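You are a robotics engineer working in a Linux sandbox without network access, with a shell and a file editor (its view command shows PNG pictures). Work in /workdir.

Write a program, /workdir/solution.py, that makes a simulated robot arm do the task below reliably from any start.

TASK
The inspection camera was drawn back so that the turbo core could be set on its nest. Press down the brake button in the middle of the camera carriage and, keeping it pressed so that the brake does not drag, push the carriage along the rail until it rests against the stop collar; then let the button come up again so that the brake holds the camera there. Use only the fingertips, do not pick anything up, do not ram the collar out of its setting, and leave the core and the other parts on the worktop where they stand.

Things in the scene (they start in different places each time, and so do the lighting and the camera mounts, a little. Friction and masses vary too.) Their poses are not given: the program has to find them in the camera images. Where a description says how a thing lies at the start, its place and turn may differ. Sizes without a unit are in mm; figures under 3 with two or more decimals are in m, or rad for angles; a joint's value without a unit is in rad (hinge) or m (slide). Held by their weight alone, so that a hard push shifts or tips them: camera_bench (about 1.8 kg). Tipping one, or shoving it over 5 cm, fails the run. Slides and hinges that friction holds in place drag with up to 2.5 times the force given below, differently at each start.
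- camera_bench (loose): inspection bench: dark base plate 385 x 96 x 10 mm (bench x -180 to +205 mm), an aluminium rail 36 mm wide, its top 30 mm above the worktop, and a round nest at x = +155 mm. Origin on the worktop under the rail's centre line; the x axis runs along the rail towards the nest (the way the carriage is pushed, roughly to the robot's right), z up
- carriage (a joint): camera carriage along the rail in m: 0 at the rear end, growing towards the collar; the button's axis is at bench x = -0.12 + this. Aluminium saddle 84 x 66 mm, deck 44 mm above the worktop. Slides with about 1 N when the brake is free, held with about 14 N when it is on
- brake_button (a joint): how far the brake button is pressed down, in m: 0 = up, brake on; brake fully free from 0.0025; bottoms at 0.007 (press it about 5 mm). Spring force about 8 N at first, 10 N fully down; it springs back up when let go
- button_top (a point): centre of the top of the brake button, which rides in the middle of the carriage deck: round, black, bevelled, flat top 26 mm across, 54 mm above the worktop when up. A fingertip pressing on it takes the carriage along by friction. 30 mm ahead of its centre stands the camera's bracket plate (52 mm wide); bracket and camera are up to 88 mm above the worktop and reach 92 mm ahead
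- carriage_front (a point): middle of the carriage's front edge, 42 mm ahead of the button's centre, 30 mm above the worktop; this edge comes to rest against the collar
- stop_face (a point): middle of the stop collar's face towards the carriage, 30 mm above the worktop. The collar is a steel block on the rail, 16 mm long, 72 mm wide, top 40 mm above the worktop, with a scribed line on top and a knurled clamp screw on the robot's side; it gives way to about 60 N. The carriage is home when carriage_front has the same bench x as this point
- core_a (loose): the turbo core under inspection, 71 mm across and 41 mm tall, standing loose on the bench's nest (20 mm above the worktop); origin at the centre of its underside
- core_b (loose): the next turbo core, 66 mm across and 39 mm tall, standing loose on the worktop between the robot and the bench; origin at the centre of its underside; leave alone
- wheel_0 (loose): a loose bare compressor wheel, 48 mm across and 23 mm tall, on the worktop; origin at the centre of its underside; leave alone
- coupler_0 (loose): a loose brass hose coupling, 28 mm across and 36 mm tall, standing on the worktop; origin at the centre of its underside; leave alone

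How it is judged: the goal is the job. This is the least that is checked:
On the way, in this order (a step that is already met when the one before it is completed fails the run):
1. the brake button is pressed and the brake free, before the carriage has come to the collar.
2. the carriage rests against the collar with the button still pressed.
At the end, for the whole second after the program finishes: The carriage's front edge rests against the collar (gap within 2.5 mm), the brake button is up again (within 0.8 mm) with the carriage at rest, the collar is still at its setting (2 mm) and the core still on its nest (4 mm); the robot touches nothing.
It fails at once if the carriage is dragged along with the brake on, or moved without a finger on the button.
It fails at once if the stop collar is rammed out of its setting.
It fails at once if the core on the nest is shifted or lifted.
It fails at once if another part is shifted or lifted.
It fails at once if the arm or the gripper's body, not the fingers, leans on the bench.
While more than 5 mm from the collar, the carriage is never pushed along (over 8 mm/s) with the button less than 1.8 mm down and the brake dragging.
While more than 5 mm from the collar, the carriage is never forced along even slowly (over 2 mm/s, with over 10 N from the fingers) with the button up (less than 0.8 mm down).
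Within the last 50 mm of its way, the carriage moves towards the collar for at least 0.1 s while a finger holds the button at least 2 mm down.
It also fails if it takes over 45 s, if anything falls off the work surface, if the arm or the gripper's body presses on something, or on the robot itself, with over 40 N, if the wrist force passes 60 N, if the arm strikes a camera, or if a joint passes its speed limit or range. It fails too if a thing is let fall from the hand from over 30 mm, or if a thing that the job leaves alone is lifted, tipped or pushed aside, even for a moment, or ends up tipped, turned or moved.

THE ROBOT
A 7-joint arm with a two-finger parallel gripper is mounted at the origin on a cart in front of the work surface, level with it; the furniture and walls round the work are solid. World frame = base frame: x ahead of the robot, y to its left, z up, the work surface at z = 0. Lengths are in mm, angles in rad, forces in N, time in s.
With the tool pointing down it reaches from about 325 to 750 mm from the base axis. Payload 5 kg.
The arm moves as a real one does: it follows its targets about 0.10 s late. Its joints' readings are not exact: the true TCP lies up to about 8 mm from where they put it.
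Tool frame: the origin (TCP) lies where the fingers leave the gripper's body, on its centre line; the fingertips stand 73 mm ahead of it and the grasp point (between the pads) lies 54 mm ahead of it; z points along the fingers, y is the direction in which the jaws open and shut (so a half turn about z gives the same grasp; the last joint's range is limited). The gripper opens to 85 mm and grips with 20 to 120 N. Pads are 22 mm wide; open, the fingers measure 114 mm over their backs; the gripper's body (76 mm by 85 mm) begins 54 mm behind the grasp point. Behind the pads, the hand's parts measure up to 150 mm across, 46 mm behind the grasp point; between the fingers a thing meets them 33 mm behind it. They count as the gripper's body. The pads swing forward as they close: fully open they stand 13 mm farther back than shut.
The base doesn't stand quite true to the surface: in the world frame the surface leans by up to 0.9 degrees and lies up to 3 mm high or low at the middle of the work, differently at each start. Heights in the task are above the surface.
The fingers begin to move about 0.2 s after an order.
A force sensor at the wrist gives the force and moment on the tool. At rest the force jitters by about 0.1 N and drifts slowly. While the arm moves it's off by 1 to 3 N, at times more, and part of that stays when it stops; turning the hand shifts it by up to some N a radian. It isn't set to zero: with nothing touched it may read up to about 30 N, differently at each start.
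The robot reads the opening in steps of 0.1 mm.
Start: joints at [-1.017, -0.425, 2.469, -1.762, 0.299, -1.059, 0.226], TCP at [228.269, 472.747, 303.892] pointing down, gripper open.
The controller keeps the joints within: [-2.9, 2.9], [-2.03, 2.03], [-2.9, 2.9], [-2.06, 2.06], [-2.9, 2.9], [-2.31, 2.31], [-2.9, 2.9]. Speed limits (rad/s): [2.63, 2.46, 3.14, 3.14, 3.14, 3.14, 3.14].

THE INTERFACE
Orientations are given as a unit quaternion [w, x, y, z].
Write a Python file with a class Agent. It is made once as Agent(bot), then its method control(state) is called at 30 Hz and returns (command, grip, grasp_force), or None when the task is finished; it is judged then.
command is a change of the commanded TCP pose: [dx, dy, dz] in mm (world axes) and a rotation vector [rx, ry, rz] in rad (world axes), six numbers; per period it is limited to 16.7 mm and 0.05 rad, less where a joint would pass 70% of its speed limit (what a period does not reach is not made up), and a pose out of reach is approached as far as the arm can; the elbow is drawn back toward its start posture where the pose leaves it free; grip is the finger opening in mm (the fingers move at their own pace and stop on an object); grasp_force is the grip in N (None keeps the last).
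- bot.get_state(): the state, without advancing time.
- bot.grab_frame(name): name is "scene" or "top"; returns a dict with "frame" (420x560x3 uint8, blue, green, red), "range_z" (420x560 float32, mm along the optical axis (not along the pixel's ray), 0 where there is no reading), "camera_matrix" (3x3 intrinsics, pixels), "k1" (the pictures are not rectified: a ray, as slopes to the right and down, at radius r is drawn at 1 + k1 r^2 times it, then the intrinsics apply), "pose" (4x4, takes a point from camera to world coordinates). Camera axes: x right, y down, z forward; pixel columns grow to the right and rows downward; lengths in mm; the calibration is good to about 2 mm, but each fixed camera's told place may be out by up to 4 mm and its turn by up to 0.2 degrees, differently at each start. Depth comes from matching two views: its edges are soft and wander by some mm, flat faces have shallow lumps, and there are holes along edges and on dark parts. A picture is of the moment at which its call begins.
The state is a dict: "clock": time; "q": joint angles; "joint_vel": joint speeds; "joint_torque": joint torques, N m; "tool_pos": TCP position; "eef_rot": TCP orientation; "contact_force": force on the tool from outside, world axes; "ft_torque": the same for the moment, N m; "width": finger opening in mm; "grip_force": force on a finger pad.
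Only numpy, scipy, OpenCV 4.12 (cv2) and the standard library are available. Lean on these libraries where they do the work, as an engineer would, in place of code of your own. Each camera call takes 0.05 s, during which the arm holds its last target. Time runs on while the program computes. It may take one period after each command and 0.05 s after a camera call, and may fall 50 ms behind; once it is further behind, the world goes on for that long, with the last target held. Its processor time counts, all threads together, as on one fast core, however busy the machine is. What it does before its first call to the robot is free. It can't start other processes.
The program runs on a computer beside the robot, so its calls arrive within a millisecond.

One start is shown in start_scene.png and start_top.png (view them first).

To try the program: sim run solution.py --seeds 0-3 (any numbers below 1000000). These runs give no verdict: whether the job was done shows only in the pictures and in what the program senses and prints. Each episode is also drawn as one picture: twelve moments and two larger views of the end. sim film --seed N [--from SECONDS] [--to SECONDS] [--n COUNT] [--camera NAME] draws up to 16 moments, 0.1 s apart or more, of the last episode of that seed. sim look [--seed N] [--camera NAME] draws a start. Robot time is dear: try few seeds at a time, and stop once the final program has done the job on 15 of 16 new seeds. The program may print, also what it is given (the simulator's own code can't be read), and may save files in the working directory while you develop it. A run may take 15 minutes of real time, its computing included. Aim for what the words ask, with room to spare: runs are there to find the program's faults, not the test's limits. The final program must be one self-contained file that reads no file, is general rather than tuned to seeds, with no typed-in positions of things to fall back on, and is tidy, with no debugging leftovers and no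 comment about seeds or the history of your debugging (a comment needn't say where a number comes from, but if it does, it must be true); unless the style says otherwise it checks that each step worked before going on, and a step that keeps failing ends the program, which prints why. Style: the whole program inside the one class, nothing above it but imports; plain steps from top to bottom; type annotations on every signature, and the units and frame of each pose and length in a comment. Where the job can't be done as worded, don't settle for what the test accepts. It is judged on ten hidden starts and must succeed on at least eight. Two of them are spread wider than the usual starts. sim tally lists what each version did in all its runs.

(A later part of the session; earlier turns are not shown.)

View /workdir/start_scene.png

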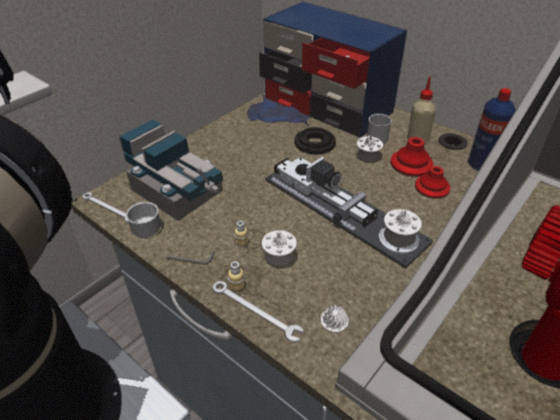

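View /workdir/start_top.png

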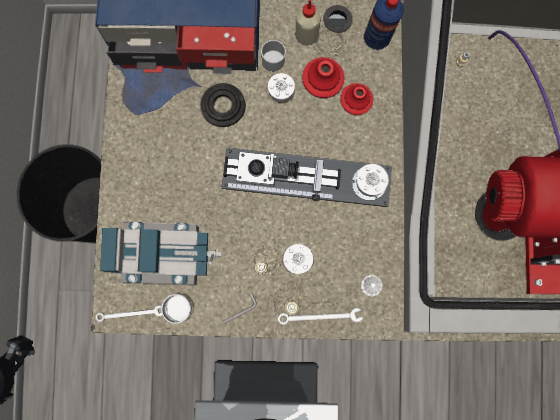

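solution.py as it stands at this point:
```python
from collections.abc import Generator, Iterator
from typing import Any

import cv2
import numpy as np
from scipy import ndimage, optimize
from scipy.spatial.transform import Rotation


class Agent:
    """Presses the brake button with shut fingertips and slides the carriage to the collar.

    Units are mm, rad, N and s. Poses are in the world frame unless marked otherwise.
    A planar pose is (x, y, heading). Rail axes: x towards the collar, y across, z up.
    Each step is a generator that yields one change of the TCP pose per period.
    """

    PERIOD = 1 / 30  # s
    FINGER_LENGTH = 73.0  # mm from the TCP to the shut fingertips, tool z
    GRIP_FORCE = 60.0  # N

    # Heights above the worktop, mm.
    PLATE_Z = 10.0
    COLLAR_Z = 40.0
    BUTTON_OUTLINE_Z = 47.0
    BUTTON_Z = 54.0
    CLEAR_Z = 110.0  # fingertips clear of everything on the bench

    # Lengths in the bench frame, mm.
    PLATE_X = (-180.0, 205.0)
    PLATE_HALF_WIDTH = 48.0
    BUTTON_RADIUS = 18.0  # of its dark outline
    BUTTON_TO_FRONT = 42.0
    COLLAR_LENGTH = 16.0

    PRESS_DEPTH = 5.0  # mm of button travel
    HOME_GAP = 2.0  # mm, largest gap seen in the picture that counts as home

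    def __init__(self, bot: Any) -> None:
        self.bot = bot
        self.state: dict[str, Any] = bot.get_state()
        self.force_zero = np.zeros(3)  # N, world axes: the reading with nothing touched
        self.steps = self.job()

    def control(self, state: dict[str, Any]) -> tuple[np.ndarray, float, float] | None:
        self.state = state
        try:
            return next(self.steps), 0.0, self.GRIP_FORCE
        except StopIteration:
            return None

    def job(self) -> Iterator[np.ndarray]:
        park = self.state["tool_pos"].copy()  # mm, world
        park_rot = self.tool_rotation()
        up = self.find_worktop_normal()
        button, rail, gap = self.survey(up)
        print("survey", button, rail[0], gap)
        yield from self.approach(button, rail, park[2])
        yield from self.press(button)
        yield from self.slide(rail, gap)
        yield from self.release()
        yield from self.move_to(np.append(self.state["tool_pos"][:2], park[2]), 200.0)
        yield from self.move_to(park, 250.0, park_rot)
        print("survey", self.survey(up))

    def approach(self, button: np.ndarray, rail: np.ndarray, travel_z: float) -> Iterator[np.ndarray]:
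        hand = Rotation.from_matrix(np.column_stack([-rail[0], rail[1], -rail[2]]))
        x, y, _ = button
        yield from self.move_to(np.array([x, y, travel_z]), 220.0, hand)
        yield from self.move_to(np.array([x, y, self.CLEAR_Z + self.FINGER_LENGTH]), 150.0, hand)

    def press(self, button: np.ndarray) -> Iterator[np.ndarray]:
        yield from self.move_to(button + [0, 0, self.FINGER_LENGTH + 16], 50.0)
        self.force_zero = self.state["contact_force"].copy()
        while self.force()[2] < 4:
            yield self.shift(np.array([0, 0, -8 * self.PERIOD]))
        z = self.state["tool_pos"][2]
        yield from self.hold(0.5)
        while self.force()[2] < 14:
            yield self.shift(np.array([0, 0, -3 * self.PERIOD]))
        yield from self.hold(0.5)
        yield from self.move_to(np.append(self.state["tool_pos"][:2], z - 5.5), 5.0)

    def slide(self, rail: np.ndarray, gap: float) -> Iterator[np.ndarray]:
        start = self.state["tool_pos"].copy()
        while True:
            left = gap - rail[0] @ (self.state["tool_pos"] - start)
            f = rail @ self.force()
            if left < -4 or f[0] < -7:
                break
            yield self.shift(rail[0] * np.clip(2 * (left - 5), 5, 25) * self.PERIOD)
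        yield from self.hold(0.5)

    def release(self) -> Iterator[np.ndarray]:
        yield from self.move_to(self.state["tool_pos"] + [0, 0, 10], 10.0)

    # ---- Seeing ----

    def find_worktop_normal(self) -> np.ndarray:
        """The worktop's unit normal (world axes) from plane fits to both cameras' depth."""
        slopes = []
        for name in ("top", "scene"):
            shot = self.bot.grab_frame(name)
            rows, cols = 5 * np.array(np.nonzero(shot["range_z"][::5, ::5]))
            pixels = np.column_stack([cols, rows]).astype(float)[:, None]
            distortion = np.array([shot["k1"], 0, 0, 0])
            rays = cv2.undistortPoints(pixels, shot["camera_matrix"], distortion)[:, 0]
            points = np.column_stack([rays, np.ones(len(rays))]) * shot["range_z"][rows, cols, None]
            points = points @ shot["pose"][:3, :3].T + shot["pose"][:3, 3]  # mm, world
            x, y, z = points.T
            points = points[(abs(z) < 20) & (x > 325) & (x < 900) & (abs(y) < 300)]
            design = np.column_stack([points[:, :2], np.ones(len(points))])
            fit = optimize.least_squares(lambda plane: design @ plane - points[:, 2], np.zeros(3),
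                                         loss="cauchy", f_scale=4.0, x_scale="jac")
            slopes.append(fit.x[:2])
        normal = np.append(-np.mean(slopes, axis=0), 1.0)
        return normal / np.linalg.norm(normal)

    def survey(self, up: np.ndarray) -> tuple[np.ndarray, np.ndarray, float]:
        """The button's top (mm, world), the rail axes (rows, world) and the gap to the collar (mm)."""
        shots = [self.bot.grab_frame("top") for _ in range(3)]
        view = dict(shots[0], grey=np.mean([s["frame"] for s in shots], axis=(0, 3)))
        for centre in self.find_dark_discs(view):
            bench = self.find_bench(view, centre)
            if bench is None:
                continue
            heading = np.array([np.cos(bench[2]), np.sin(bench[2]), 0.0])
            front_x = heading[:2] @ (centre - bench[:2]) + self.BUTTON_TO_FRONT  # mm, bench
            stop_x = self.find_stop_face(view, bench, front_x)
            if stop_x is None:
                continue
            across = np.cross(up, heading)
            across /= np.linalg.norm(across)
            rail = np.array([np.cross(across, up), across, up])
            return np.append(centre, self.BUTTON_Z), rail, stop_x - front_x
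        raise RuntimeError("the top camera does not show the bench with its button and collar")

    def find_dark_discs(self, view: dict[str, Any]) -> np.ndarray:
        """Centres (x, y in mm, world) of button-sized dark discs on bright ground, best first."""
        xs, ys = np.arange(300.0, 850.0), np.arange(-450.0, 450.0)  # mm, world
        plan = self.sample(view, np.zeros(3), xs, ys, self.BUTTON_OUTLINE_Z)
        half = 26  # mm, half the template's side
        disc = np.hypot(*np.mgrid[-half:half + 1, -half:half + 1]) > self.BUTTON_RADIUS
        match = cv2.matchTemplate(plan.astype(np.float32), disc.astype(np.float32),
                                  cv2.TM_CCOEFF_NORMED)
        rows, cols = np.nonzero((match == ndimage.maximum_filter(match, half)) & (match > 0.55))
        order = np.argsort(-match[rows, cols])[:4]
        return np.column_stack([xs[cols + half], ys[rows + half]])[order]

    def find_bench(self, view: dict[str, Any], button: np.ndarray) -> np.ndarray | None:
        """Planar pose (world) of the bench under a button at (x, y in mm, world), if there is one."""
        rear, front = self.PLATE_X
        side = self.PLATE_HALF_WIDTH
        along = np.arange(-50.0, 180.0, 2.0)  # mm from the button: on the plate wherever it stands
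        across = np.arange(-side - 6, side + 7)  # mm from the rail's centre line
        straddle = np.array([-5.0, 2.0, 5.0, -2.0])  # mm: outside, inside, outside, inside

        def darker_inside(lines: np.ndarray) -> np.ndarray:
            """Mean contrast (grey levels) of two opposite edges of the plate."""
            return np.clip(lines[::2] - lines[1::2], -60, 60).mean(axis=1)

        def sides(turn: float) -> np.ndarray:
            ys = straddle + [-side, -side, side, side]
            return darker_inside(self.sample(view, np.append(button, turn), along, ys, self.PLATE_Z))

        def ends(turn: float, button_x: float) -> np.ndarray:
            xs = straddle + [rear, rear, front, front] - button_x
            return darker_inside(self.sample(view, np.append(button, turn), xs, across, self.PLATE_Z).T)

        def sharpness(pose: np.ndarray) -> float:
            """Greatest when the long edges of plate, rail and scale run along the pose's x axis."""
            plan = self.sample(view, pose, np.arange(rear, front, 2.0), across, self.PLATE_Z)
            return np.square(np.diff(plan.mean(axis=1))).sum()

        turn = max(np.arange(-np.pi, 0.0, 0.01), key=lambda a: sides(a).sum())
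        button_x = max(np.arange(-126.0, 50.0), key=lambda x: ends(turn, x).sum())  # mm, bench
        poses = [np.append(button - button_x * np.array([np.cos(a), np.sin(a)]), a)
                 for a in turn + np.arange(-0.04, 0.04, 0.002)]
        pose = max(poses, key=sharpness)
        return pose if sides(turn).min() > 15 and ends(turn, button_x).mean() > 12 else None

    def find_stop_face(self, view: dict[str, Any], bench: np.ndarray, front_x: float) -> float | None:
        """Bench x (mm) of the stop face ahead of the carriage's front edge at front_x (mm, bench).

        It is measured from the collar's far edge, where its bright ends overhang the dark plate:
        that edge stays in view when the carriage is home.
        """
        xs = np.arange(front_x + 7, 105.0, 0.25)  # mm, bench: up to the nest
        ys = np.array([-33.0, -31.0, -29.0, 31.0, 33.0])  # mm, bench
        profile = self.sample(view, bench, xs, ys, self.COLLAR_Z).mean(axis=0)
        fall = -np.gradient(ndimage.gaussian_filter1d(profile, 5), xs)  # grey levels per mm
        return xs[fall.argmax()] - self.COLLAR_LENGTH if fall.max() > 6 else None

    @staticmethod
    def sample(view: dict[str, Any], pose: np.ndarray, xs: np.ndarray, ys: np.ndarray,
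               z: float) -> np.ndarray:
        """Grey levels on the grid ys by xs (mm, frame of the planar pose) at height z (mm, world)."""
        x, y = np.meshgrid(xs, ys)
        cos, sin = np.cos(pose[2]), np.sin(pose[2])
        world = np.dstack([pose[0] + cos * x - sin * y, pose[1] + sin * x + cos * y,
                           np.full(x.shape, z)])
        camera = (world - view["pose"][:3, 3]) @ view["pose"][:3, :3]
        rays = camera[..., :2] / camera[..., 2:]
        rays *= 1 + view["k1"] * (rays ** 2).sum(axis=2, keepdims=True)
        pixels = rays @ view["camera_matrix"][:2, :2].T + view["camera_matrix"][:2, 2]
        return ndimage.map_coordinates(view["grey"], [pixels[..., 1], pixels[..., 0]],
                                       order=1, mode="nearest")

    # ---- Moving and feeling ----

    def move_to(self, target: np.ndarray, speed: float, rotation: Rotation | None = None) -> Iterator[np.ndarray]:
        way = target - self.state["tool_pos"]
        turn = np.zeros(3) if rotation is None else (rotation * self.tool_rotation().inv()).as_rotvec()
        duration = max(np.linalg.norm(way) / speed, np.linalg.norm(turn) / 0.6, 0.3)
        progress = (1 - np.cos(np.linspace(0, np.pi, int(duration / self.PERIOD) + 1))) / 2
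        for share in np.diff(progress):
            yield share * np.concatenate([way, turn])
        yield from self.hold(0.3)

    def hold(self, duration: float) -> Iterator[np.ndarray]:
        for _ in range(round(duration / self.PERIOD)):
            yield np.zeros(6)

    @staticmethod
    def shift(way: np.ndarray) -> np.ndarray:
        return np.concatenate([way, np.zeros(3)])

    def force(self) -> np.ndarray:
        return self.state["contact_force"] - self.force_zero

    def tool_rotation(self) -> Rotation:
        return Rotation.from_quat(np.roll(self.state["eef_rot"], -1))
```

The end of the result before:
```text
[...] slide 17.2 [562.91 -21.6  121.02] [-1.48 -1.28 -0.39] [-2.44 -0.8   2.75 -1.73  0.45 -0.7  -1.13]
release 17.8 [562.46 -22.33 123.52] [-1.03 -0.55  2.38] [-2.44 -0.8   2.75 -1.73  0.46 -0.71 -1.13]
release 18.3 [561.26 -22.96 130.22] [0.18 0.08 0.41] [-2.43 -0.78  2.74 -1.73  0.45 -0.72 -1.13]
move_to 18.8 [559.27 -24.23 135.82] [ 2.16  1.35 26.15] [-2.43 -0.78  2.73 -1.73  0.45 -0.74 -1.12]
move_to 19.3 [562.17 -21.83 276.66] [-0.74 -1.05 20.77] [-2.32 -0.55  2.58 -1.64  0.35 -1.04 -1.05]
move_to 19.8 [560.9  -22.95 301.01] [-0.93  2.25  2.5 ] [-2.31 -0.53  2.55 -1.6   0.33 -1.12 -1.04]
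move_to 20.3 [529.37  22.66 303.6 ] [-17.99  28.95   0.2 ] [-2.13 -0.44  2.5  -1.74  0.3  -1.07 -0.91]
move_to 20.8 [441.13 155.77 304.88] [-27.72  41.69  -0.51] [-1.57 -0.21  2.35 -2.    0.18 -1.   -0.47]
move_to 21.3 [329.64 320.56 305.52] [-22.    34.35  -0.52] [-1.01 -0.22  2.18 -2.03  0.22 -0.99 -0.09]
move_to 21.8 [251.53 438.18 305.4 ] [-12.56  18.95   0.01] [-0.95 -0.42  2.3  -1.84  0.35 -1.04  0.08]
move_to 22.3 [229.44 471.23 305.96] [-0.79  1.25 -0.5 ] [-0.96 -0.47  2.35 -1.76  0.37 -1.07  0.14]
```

```bash
cd /workdir; python3 - <<'E'
s=open('solution.py').read()
see=s[s.index('    # ---- Seeing'):s.index('    # ---- Moving')]
head=s[:s.index('    PRESS_DEPTH')].replace('Generator, Iterator','Iterator')
body='''    TOUCH_FORCE = 4.0  # N, half the spring's force at the top of its travel
    PRESS_TRAVEL = 4.3  # mm beyond the touch, which leaves the button about 5 mm down
    BOTTOMED_FORCE = 14.0  # N, more than the spring can give
    GIVE = 0.4  # mm/s per N: how fast the hand yields to an unwanted load
    HOME_GAP = 2.0  # mm, largest gap in the picture that counts as home

    def __init__(self, bot: Any) -> None:
        self.bot = bot
        self.state: dict[str, Any] = bot.get_state()
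        self.force_zero = np.zeros(3)  # N, world axes: the reading with nothing touched
        self.steps = self.job()

    def control(self, state: dict[str, Any]) -> tuple[np.ndarray, float, float] | None:
        self.state = state
        try:
            return next(self.steps), 0.0, self.GRIP_FORCE
        except StopIteration:
            return None
        except RuntimeError as fault:
            print(f"Giving up: {fault}.")
            return None

    # ---- The steps ----

    def job(self) -> Iterator[np.ndarray]:
        park, park_rotation = self.position(), self.rotation()  # TCP pose clear of the cameras' view
        up = self.find_worktop_normal()
        button, rail, gap = self.survey(up)
        for set_back in (2.0, 7.0):  # mm behind the button's centre, away from the bracket
            aim = button - set_back * rail[0]  # mm, world
            try:
                yield from self.approach(aim, rail)
                yield from self.touch(aim, rail)
                yield from self.press(rail)
                yield from self.slide(rail, gap)
            except RuntimeError as fault:
                print(f"Backing off: {fault}.")
            yield from self.release(rail)
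            yield from self.move_to(np.append(self.position()[:2], park[2]), self.rotation(), 180.0)
            yield from self.move_to(park, park_rotation, 270.0)
            button, rail, gap = self.survey(up)
            if gap <= self.HOME_GAP:
                print(f"Done: the carriage is at the collar (gap seen: {gap:.1f} mm).")
                return
        raise RuntimeError(f"the carriage is still {gap:.1f} mm from the collar after two tries")

    def approach(self, aim: np.ndarray, rail: np.ndarray) -> Iterator[np.ndarray]:
        """Bring the fingertips just above aim (mm, world), jaws across the rail; zero the force."""
        hand = Rotation.from_matrix(np.column_stack([-rail[0], rail[1], -rail[2]]))
        clear = aim + (self.FINGER_LENGTH + self.CLEAR_Z - self.BUTTON_Z) * rail[2]  # mm, world
        hover = aim + (self.FINGER_LENGTH + 14.0) * rail[2]  # mm, world
        yield from self.move_to(np.append(clear[:2], self.position()[2]), hand, 240.0)
        if self.state["width"] > 2.0:
            raise RuntimeError("the fingers did not shut")
        yield from self.move_to(clear, hand, 150.0)
        yield from self.move_to(hover, hand, 30.0, force_limit=6.0)
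        readings = []
        for command in self.hold(0.25):
            yield command
            readings.append(self.state["contact_force"])
        self.force_zero = np.mean(readings, axis=0)

    def touch(self, aim: np.ndarray, rail: np.ndarray) -> Iterator[np.ndarray]:
        """Go down until the button, expected at aim (mm, world), pushes back."""
        while self.force(rail)[2] < self.TOUCH_FORCE:
            if rail[2] @ (self.position() - aim) < self.FINGER_LENGTH - 14.0:
                raise RuntimeError("felt no button under the fingertips")
            yield self.glide(rail, [0.0, 0.0, -8.0])

    def press(self, rail: np.ndarray) -> Iterator[np.ndarray]:
        """Press the button until the brake is free; it must give way like its spring."""
        goal = rail[2] @ self.position() - self.PRESS_TRAVEL  # mm, rail z
        deadline = self.state["clock"] + 3.0
        while (left := rail[2] @ self.position() - goal) > 0.15:
            force = self.force(rail)
            if force[2] > self.BOTTOMED_FORCE or self.state["clock"] > deadline:
                raise RuntimeError("what is under the fingertips does not go down like the button")
            yield self.glide(rail, [*self.GIVE * force[:2], -min(3.0 * left, 5.0)])
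        if self.force(rail)[2] < 6.0:
            raise RuntimeError("the button's spring is not pushing back")

    def slide(self, rail: np.ndarray, gap: float) -> Iterator[np.ndarray]:
        """Take the carriage along until the collar, seen gap mm ahead along rail x, is felt."""
        goal = rail[0] @ self.position() + gap  # mm, rail x
        started = self.state["clock"]
        pushes: list[float] = []  # N along rail x, one a period
        while True:
            left = goal - rail[0] @ self.position()  # mm
            elapsed = self.state["clock"] - started
            force = self.force(rail)
            pushes.append(-force[0])
            drag = np.median(pushes[-30:])  # N: sliding friction and the sensor's present offset
            if left < 4.0 and min(pushes[-2:]) > drag + 1.5:
                break
            if force[2] < self.TOUCH_FORCE:
                raise RuntimeError("the fingertips lost the button")
            if min(pushes[-2:]) > 7.0:
                raise RuntimeError(f"the carriage is held back {left:.1f} mm before the collar")
            if left < -4.0 or elapsed > 14.0:
                raise RuntimeError("the collar was not felt where it was seen")
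            speed = min(np.clip(2.5 * (left - 3.0), 2.5, 25.0), 50.0 * elapsed)  # mm/s
            overload = max(force[2] - self.BOTTOMED_FORCE, 0.0)
            yield self.glide(rail, [speed, self.GIVE * force[1], self.GIVE * overload])

        # Ease the push back to the sliding friction, so that the loose bench is not shoved.
        for _ in range(round(0.6 / self.PERIOD)):
            force = self.force(rail)
            yield self.glide(rail, [self.GIVE * min(force[0] + drag, 0.0), self.GIVE * force[1], 0.0])

    def release(self, rail: np.ndarray) -> Iterator[np.ndarray]:
        """Rise slowly along the button's axis, so that it comes up and the brake takes hold."""
        start = self.position()  # mm, world
        for _ in range(round(1.0 / self.PERIOD)):
            yield self.glide(rail, [0.0, 0.0, 12.0])
        yield from self.hold(0.2)
        if rail[2] @ (self.position() - start) < 8.0:
            raise RuntimeError("the fingertips did not rise off the button")

'''
move='''    # ---- Moving and feeling ----

    def move_to(self, target: np.ndarray, rotation: Rotation, speed: float,
                force_limit: float = 25.0) -> Iterator[np.ndarray]:
        """Swing the TCP round the base to target (mm, world) and rotation (world).

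        The mean speed is in mm/s; a change of force over force_limit (N) stops the move.
        """
        start, start_force = self.position(), np.array(self.state["contact_force"])
        turn = (rotation * self.rotation().inv()).as_rotvec()  # rad, world axes
        duration = max(np.linalg.norm(target - start) / speed, np.linalg.norm(turn) / 0.6, 0.3)
        progress = (1 - np.cos(np.linspace(0, np.pi, int(duration / self.PERIOD) + 1))) / 2
        first, last = (np.array([np.hypot(x, y), np.arctan2(y, x), z]) for x, y, z in (start, target))
        radius, bearing, height = (first + np.outer(progress, last - first)).T  # mm, rad, mm
        path = np.column_stack([radius * np.cos(bearing), radius * np.sin(bearing), height,
                                np.outer(progress, turn)])
        for command in np.diff(path, axis=0):
            if np.linalg.norm(self.state["contact_force"] - start_force) > force_limit:
                raise RuntimeError("the hand met something on its way")
            yield command
        yield from self.hold(0.3)
        if np.linalg.norm(target - self.position()) > 6.0:
            raise RuntimeError(f"the arm did not reach {target.round()} mm")

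    def glide(self, rail: np.ndarray, velocity: list[float]) -> np.ndarray:
        """The command for one period at a velocity (mm/s, rail axes)."""
        return np.concatenate([self.PERIOD * (rail.T @ velocity), np.zeros(3)])

    def hold(self, duration: float) -> Iterator[np.ndarray]:
        """Keep the target for a duration (s)."""
        for _ in range(round(duration / self.PERIOD)):
            yield np.zeros(6)

    def force(self, rail: np.ndarray) -> np.ndarray:
        """Contact force on the fingers (N, rail axes)."""
        return rail @ (self.state["contact_force"] - self.force_zero)

    def position(self) -> np.ndarray:
        """TCP position (mm, world)."""
        return np.array(self.state["tool_pos"])

    def rotation(self) -> Rotation:
        """TCP orientation (world)."""
        return Rotation.from_quat(np.roll(self.state["eef_rot"], -1))
'''
open('solution.py','w').write(head+body+see+move)
E
sed -i "s/ph in('press','slide'/ph in('touch','slide'/" wrap.txt
cat solution.py wrap.txt > dev.py && sim run dev.py --seeds 2-5 && python3 pl.py 2 3 4 5
```

View /workdir/pics/pl.png

View /workdir/pics/cl.png

```text
seed 2: ran (23.67 s, 0.47 s of it while the program computed)
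  peaks (forces smoothed over 0.04 s; joint_speed as a share of its limit): {'wrist_N': 11.51, 'joint_speed': 0.38}
  printed:
      bench [ 624.57  -23.56 -109.53] front -70.0 stop 32.2
      bench [ 623.99  -23.48 -109.53] front 33.0 stop 32.3
    Done: the carriage is at the collar (gap seen: -0.8 mm).
    log 3
seed 3: ran (22.47 s, 0.63 s of it while the program computed)
  peaks (forces smoothed over 0.04 s; joint_speed as a share of its limit): {'wrist_N': 11.65, 'joint_speed': 0.39}
  printed:
      bench [611.7  -13.34 -96.7 ] front -55.0 stop 14.5
      bench [611.74 -13.81 -96.7 ] front 14.0 stop 14.3
    Done: the carriage is at the collar (gap seen: 0.2 mm).
    log 2
seed 4: ran (22.79 s, 0.49 s of it while the program computed)
  peaks (forces smoothed over 0.04 s; joint_speed as a share of its limit): {'wrist_N': 11.39, 'joint_speed': 0.38}
  printed:
      bench [ 591.57  -42.53 -109.76] front -51.0 stop 28.5
      bench [ 591.58  -43.23 -109.88] front 29.0 stop 28.0
    Done: the carriage is at the collar (gap seen: -1.0 mm).
    log 4
seed 5: ran (24.79 s, 0.19 s of it while the program computed)
  peaks (forces smoothed over 0.04 s; joint_speed as a share of its limit): {'wrist_N': 11.32, 'joint_speed': 0.38}
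  printed:
      bench [ 654.51  -34.22 -104.61] front -75.0 stop 45.2
      bench [ 654.02  -34.13 -104.72] front 46.0 stop 45.5
    Done: the carriage is at the collar (gap seen: -0.5 mm).
    log 5
seed 2 drawn, picture: /workdir/pics/film_12_2.png
seed 3 drawn, picture: /workdir/pics/film_12_3.png
seed 4 drawn, picture: /workdir/pics/film_12_4.png
seed 5 drawn, picture: /workdir/pics/film_12_5.png
4 run
```

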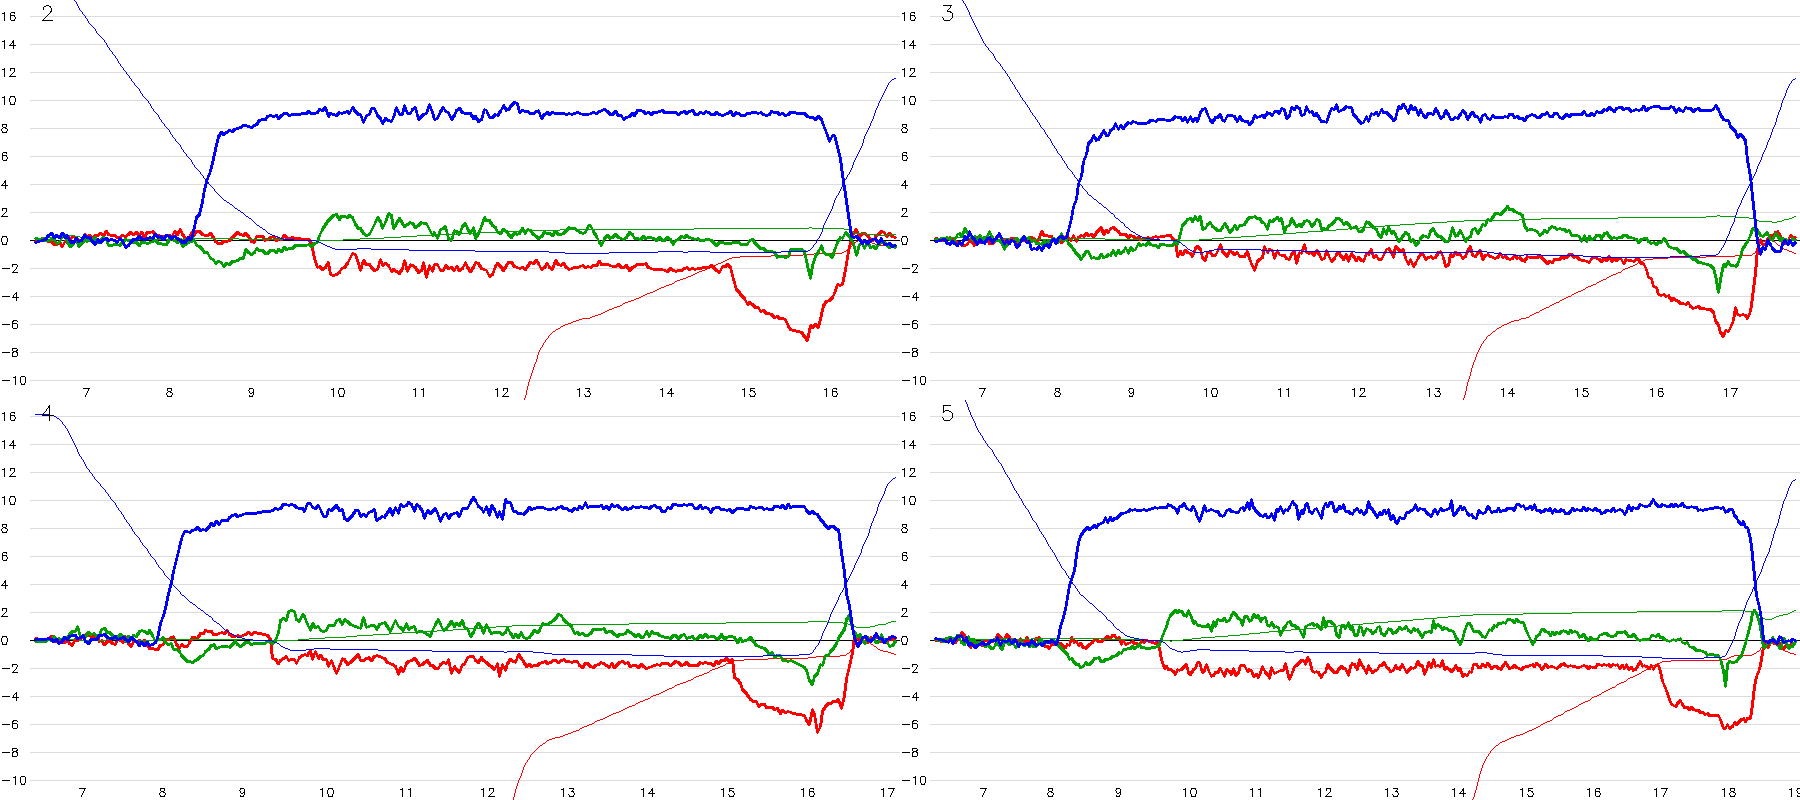

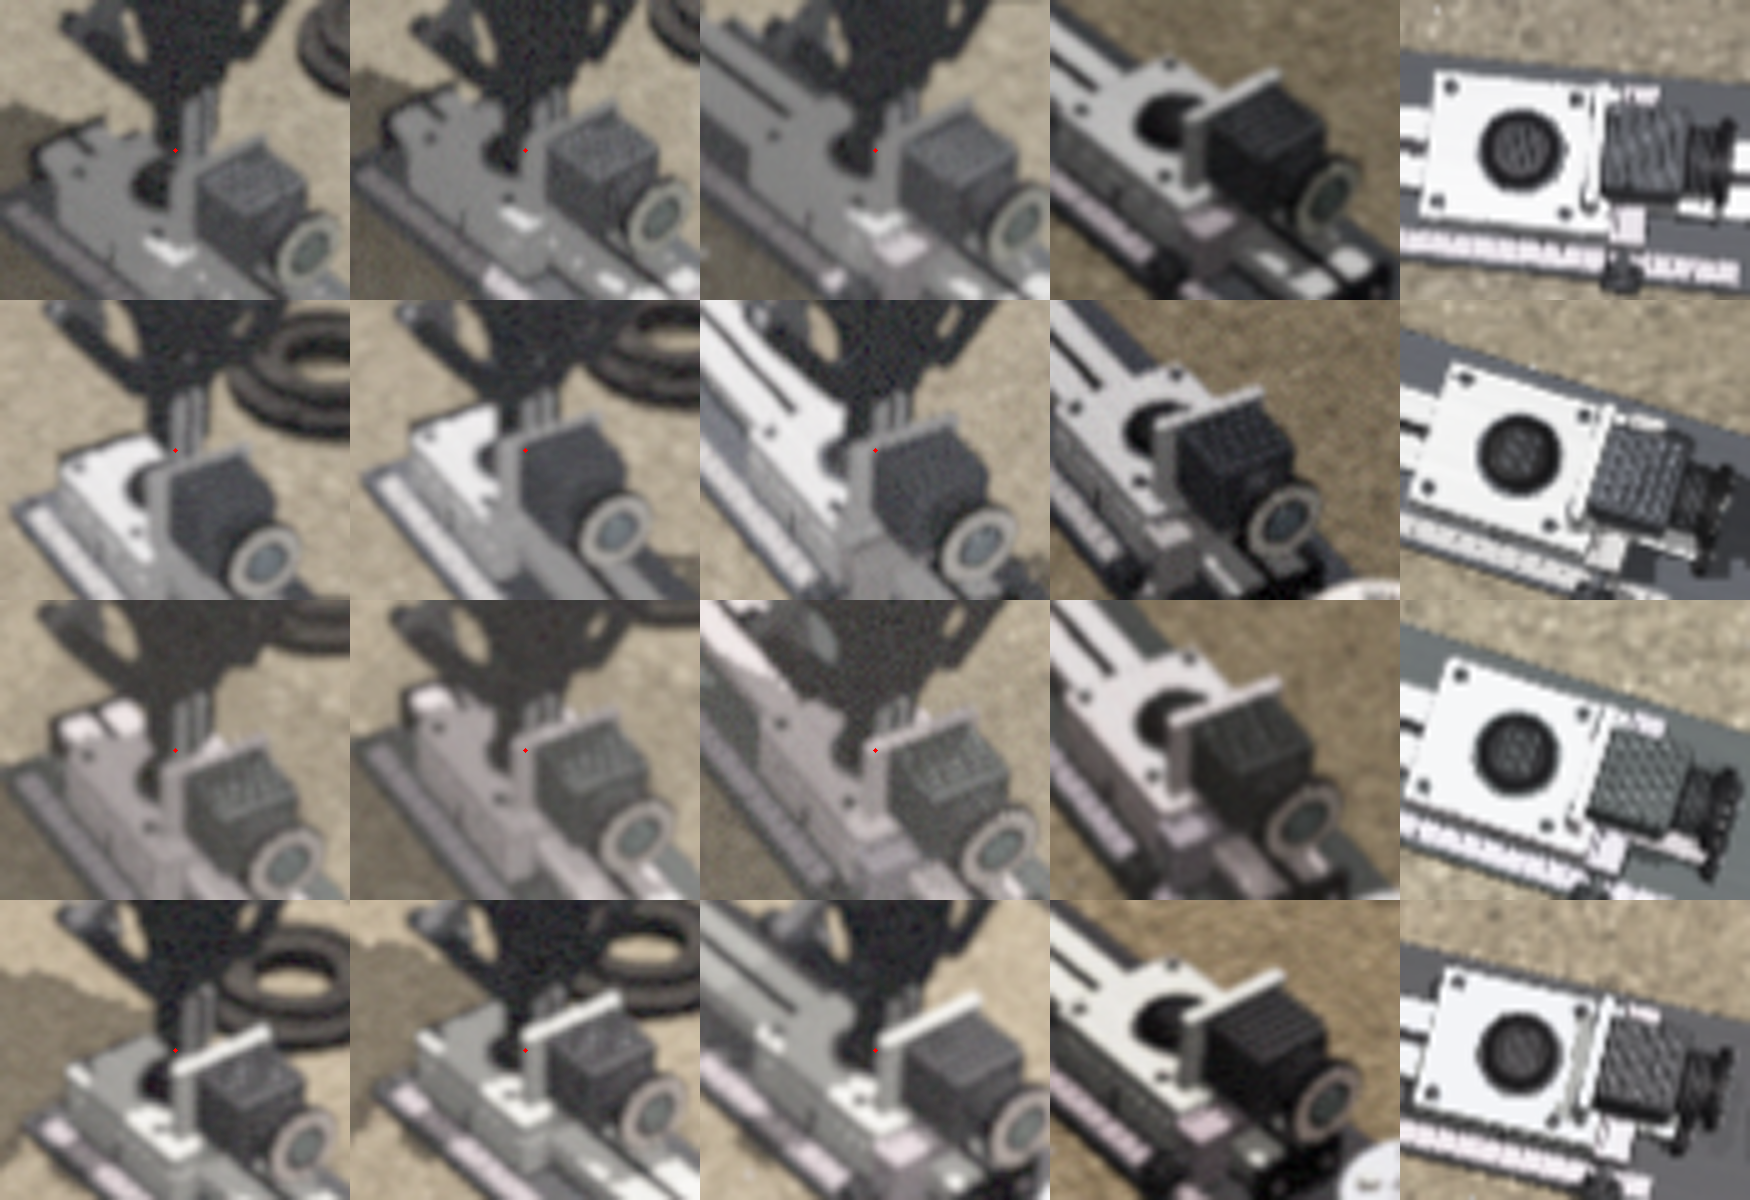

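```bash
cd /workdir; python3 - <<'E'
import pickle,numpy as np
from scipy.spatial.transform import Rotation as R
np.set_printoptions(precision=2,suppress=True,linewidth=150)
for n in(2,5):
    log,p=pickle.load(open(f'data/r{n}.pkl','rb'))
    sl=[l for l in log if l[0] in('slide','release')];M=R.from_quat(np.roll(sl[0][1]['eef_rot'],-1)).as_matrix()*[-1,1,-1]
    q=np.array([l[1]['q'] for l in log]);print(q.min(0),q.max(0))
    F=np.array([l[1]['contact_force']-l[3] for l in sl])@M;i=np.argmax(F[:,0]<-3.2);o=sl[i][1]['tool_pos']
    for k in range(i-4,i+46,3): print(sl[k][0],round(sl[k][1]['clock'],2),(sl[k][1]['tool_pos']-o)@M,(sl[k][2]-sl[i][2])@M,F[k])
for n in range(2,6):
    log,p=pickle.load(open(f'data/r{n}.pkl','rb'))
    A=[l for l in log if l[0]=='approach'];F=np.array([l[1]['contact_force'] for l in A]);z=np.array([l[1]['tool_pos'][2] for l in A])
    print(np.ptp(F,axis=0),np.ptp(F[z<185],axis=0),[l for l in log if l[0]=='press'][0][1]['tool_pos'][2]-73)
E
```

```text
[-2.44 -0.91  2.32 -1.76  0.3  -1.2  -1.3 ] [-0.94 -0.42  2.76 -1.34  0.42 -0.78  0.23]
slide 14.82 [-0.25 -0.    0.02] [-0.33  0.01  0.  ] [-1.92 -0.25  8.98]
slide 14.92 [-0.02 -0.    0.01] [-0.08  0.    0.  ] [-2.84 -0.18  8.91]
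slide 15.02 [ 0.04 -0.   -0.02] [ 0.06 -0.01 -0.  ] [-3.97 -0.31  8.91]
slide 15.12 [ 0.06 -0.   -0.04] [-0.04 -0.01  0.  ] [-4.45 -0.02  9.03]
slide 15.22 [ 0.08  0.   -0.02] [-0.14 -0.02  0.  ] [-4.82 -0.46  9.06]
slide 15.32 [ 0.1   0.01 -0.  ] [-0.26 -0.05  0.  ] [-5.22 -0.79  8.92]
slide 15.42 [0.11 0.01 0.01] [-0.4  -0.08  0.  ] [-5.5  -0.92  9.13]
slide 15.52 [0.13 0.02 0.03] [-0.53 -0.13  0.  ] [-5.62 -1.15  9.03]
release 15.62 [0.15 0.   0.04] [-0.64 -0.16  0.4 ] [-6.39 -0.69  9.14]
release 15.82 [0.18 0.03 0.09] [-0.63 -0.17  1.6 ] [-7.16 -1.79  8.85]
release 15.92 [0.27 0.05 0.62] [-0.63 -0.17  2.8 ] [-6.02 -1.2   8.63]
release 16.02 [0.28 0.03 1.82] [-0.63 -0.17  4.  ] [-4.69 -0.86  8.21]
release 16.12 [0.28 0.03 3.19] [-0.62 -0.17  5.2 ] [-4.08 -1.23  7.44]
release 16.22 [0.3  0.   4.43] [-0.62 -0.17  6.4 ] [-3.26  0.21  5.76]
release 16.32 [ 0.54 -0.07  5.56] [-0.61 -0.17  7.6 ] [-0.85  0.33  1.76]
release 16.42 [ 1.17 -0.36  6.79] [-0.61 -0.18  8.8 ] [ 0.72 -1.11  0.28]
release 16.52 [ 1.21 -0.36  8.18] [-0.61 -0.18 10.  ] [ 0.48 -0.59 -0.07]
[-2.59 -1.03  2.37 -1.76  0.3  -1.36 -1.24] [-0.97 -0.43  2.77 -0.99  0.41 -0.9   0.23]
slide 17.04 [-0.21 -0.01  0.03] [-0.33 -0.01  0.  ] [-1.8   0.22  9.76]
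slide 17.14 [-0.01 -0.    0.01] [-0.08 -0.    0.  ] [-2.94  0.17  9.71]
slide 17.24 [ 0.04  0.   -0.02] [ 0.05 -0.   -0.  ] [-4.25 -0.08  9.51]
slide 17.34 [ 0.07  0.   -0.04] [-0.06 -0.    0.  ] [-4.75 -0.04  9.68]
slide 17.44 [ 0.07  0.   -0.04] [-0.16 -0.    0.  ] [-4.57 -0.16  9.74]
slide 17.54 [ 0.08  0.01 -0.02] [-0.28 -0.01  0.  ] [-4.97 -0.44  9.46]
slide 17.64 [ 0.09  0.01 -0.  ] [-0.4  -0.04  0.  ] [-5.05 -0.77  9.47]
slide 17.74 [0.1  0.02 0.01] [-0.53 -0.07  0.  ] [-5.16 -0.83  9.28]
release 17.84 [0.11 0.02 0.02] [-0.62 -0.09  0.4 ] [-5.38 -1.03  9.43]
release 18.04 [0.14 0.05 0.09] [-0.62 -0.1   1.6 ] [-6.31 -2.14  9.47]
release 18.14 [0.3  0.09 0.71] [-0.61 -0.1   2.8 ] [-6.34 -1.54  9.31]
release 18.24 [0.43 0.09 1.96] [-0.61 -0.1   4.  ] [-6.05 -1.54  8.74]
release 18.34 [0.44 0.06 3.29] [-0.61 -0.1   5.2 ] [-5.59 -0.64  8.43]
release 18.44 [0.47 0.02 4.5 ] [-0.6 -0.1  6.4] [-5.57  1.08  7.27]
release 18.54 [ 0.63 -0.1   5.56] [-0.6 -0.1  7.6] [-2.61  1.88  3.14]
release 18.64 [ 1.26 -0.46  6.67] [-0.6 -0.1  8.8] [-0.43 -0.55 -0.05]
release 18.74 [ 1.55 -0.56  7.96] [-0.59 -0.1  10.  ] [-0.05 -0.22 -0.06]
[4.5  5.01 6.2 ] [1.82 1.57 2.36] 50.70904318451727
[4.94 4.3  4.92] [2.25 1.85 2.03] 52.11215269315784
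[4.06 3.34 6.51] [1.6  2.72 2.62] 53.9728455166656
[4.71 5.24 4.55] [2.1  2.34 2.1 ] 51.49627194572152
```

```bash
cd /workdir; python3 - <<'E'
s=open('solution.py').read()
def r(a,b):
    global s
    assert a in s,a
    s=s.replace(a,b)
r('PRESS_TRAVEL = 4.3','PRESS_TRAVEL = 3.8')
r('in (2.0, 7.0)','in (4.0, 8.0)')
r('force_limit=6.0','force_limit=8.0')
r('''            yield self.glide(rail, [self.GIVE * min(force[0] + drag, 0.0), self.GIVE * force[1], 0.0])''',
'''            excess = np.clip(-force[0] - drag, 0.0, 2.5)  # N
            yield self.glide(rail, [-4.0 * self.GIVE * excess, self.GIVE * force[1], 0.0])''')
r('Ease the push back to the','Ease the push towards the')
open('solution.py','w').write(s)
E
cat solution.py wrap.txt > dev.py && sim run dev.py --seeds 6-9 && python3 pl.py 6 7 8 9
```

View /workdir/pics/pl.png

View /workdir/pics/cl.png

```text
seed 6: ran (21.81 s, 0.34 s of it while the program computed)
  peaks (forces smoothed over 0.04 s; joint_speed as a share of its limit): {'wrist_N': 10.4, 'joint_speed': 0.39}
  printed:
      bench [ 629.27  -45.83 -101.97] front -58.0 stop 14.3
      bench [ 629.35  -45.4  -102.09] front 15.0 stop 14.7
    Done: the carriage is at the collar (gap seen: -0.2 mm).
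    log 6
seed 7: ran (21.51 s, 0.47 s of it while the program computed)
  peaks (forces smoothed over 0.04 s; joint_speed as a share of its limit): {'wrist_N': 10.43, 'joint_speed': 0.39}
  printed:
      bench [ 640.13   92.63 -105.98] front -52.0 stop 28.2
      bench [ 640.4    92.51 -106.1 ] front 29.0 stop 28.2
    Done: the carriage is at the collar (gap seen: -0.7 mm).
    log 7
seed 8: ran (22.96 s, 0.29 s of it while the program computed)
  peaks (forces smoothed over 0.04 s; joint_speed as a share of its limit): {'wrist_N': 10.35, 'joint_speed': 0.4}
  printed:
      bench [619.15  25.04 -91.43] front -73.0 stop 28.2
      bench [618.62  25.01 -91.54] front 28.0 stop 28.2
    Done: the carriage is at the collar (gap seen: 0.2 mm).
    log 9
seed 9: ran (24.12 s, 0.35 s of it while the program computed)
  peaks (forces smoothed over 0.04 s; joint_speed as a share of its limit): {'wrist_N': 10.05, 'joint_speed': 0.39}
  printed:
      bench [ 6.5857e+02  5.0000e-02 -9.1660e+01] front -77.0 stop 24.0
      bench [ 6.5844e+02  1.0000e-02 -9.1890e+01] front 25.0 stop 24.0
    Done: the carriage is at the collar (gap seen: -1.0 mm).
    log 8
seed 6 drawn, picture: /workdir/pics/film_16_6.png
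seed 7 drawn, picture: /workdir/pics/film_16_7.png
seed 8 drawn, picture: /workdir/pics/film_16_8.png
seed 9 drawn, picture: /workdir/pics/film_16_9.png
4 run
```

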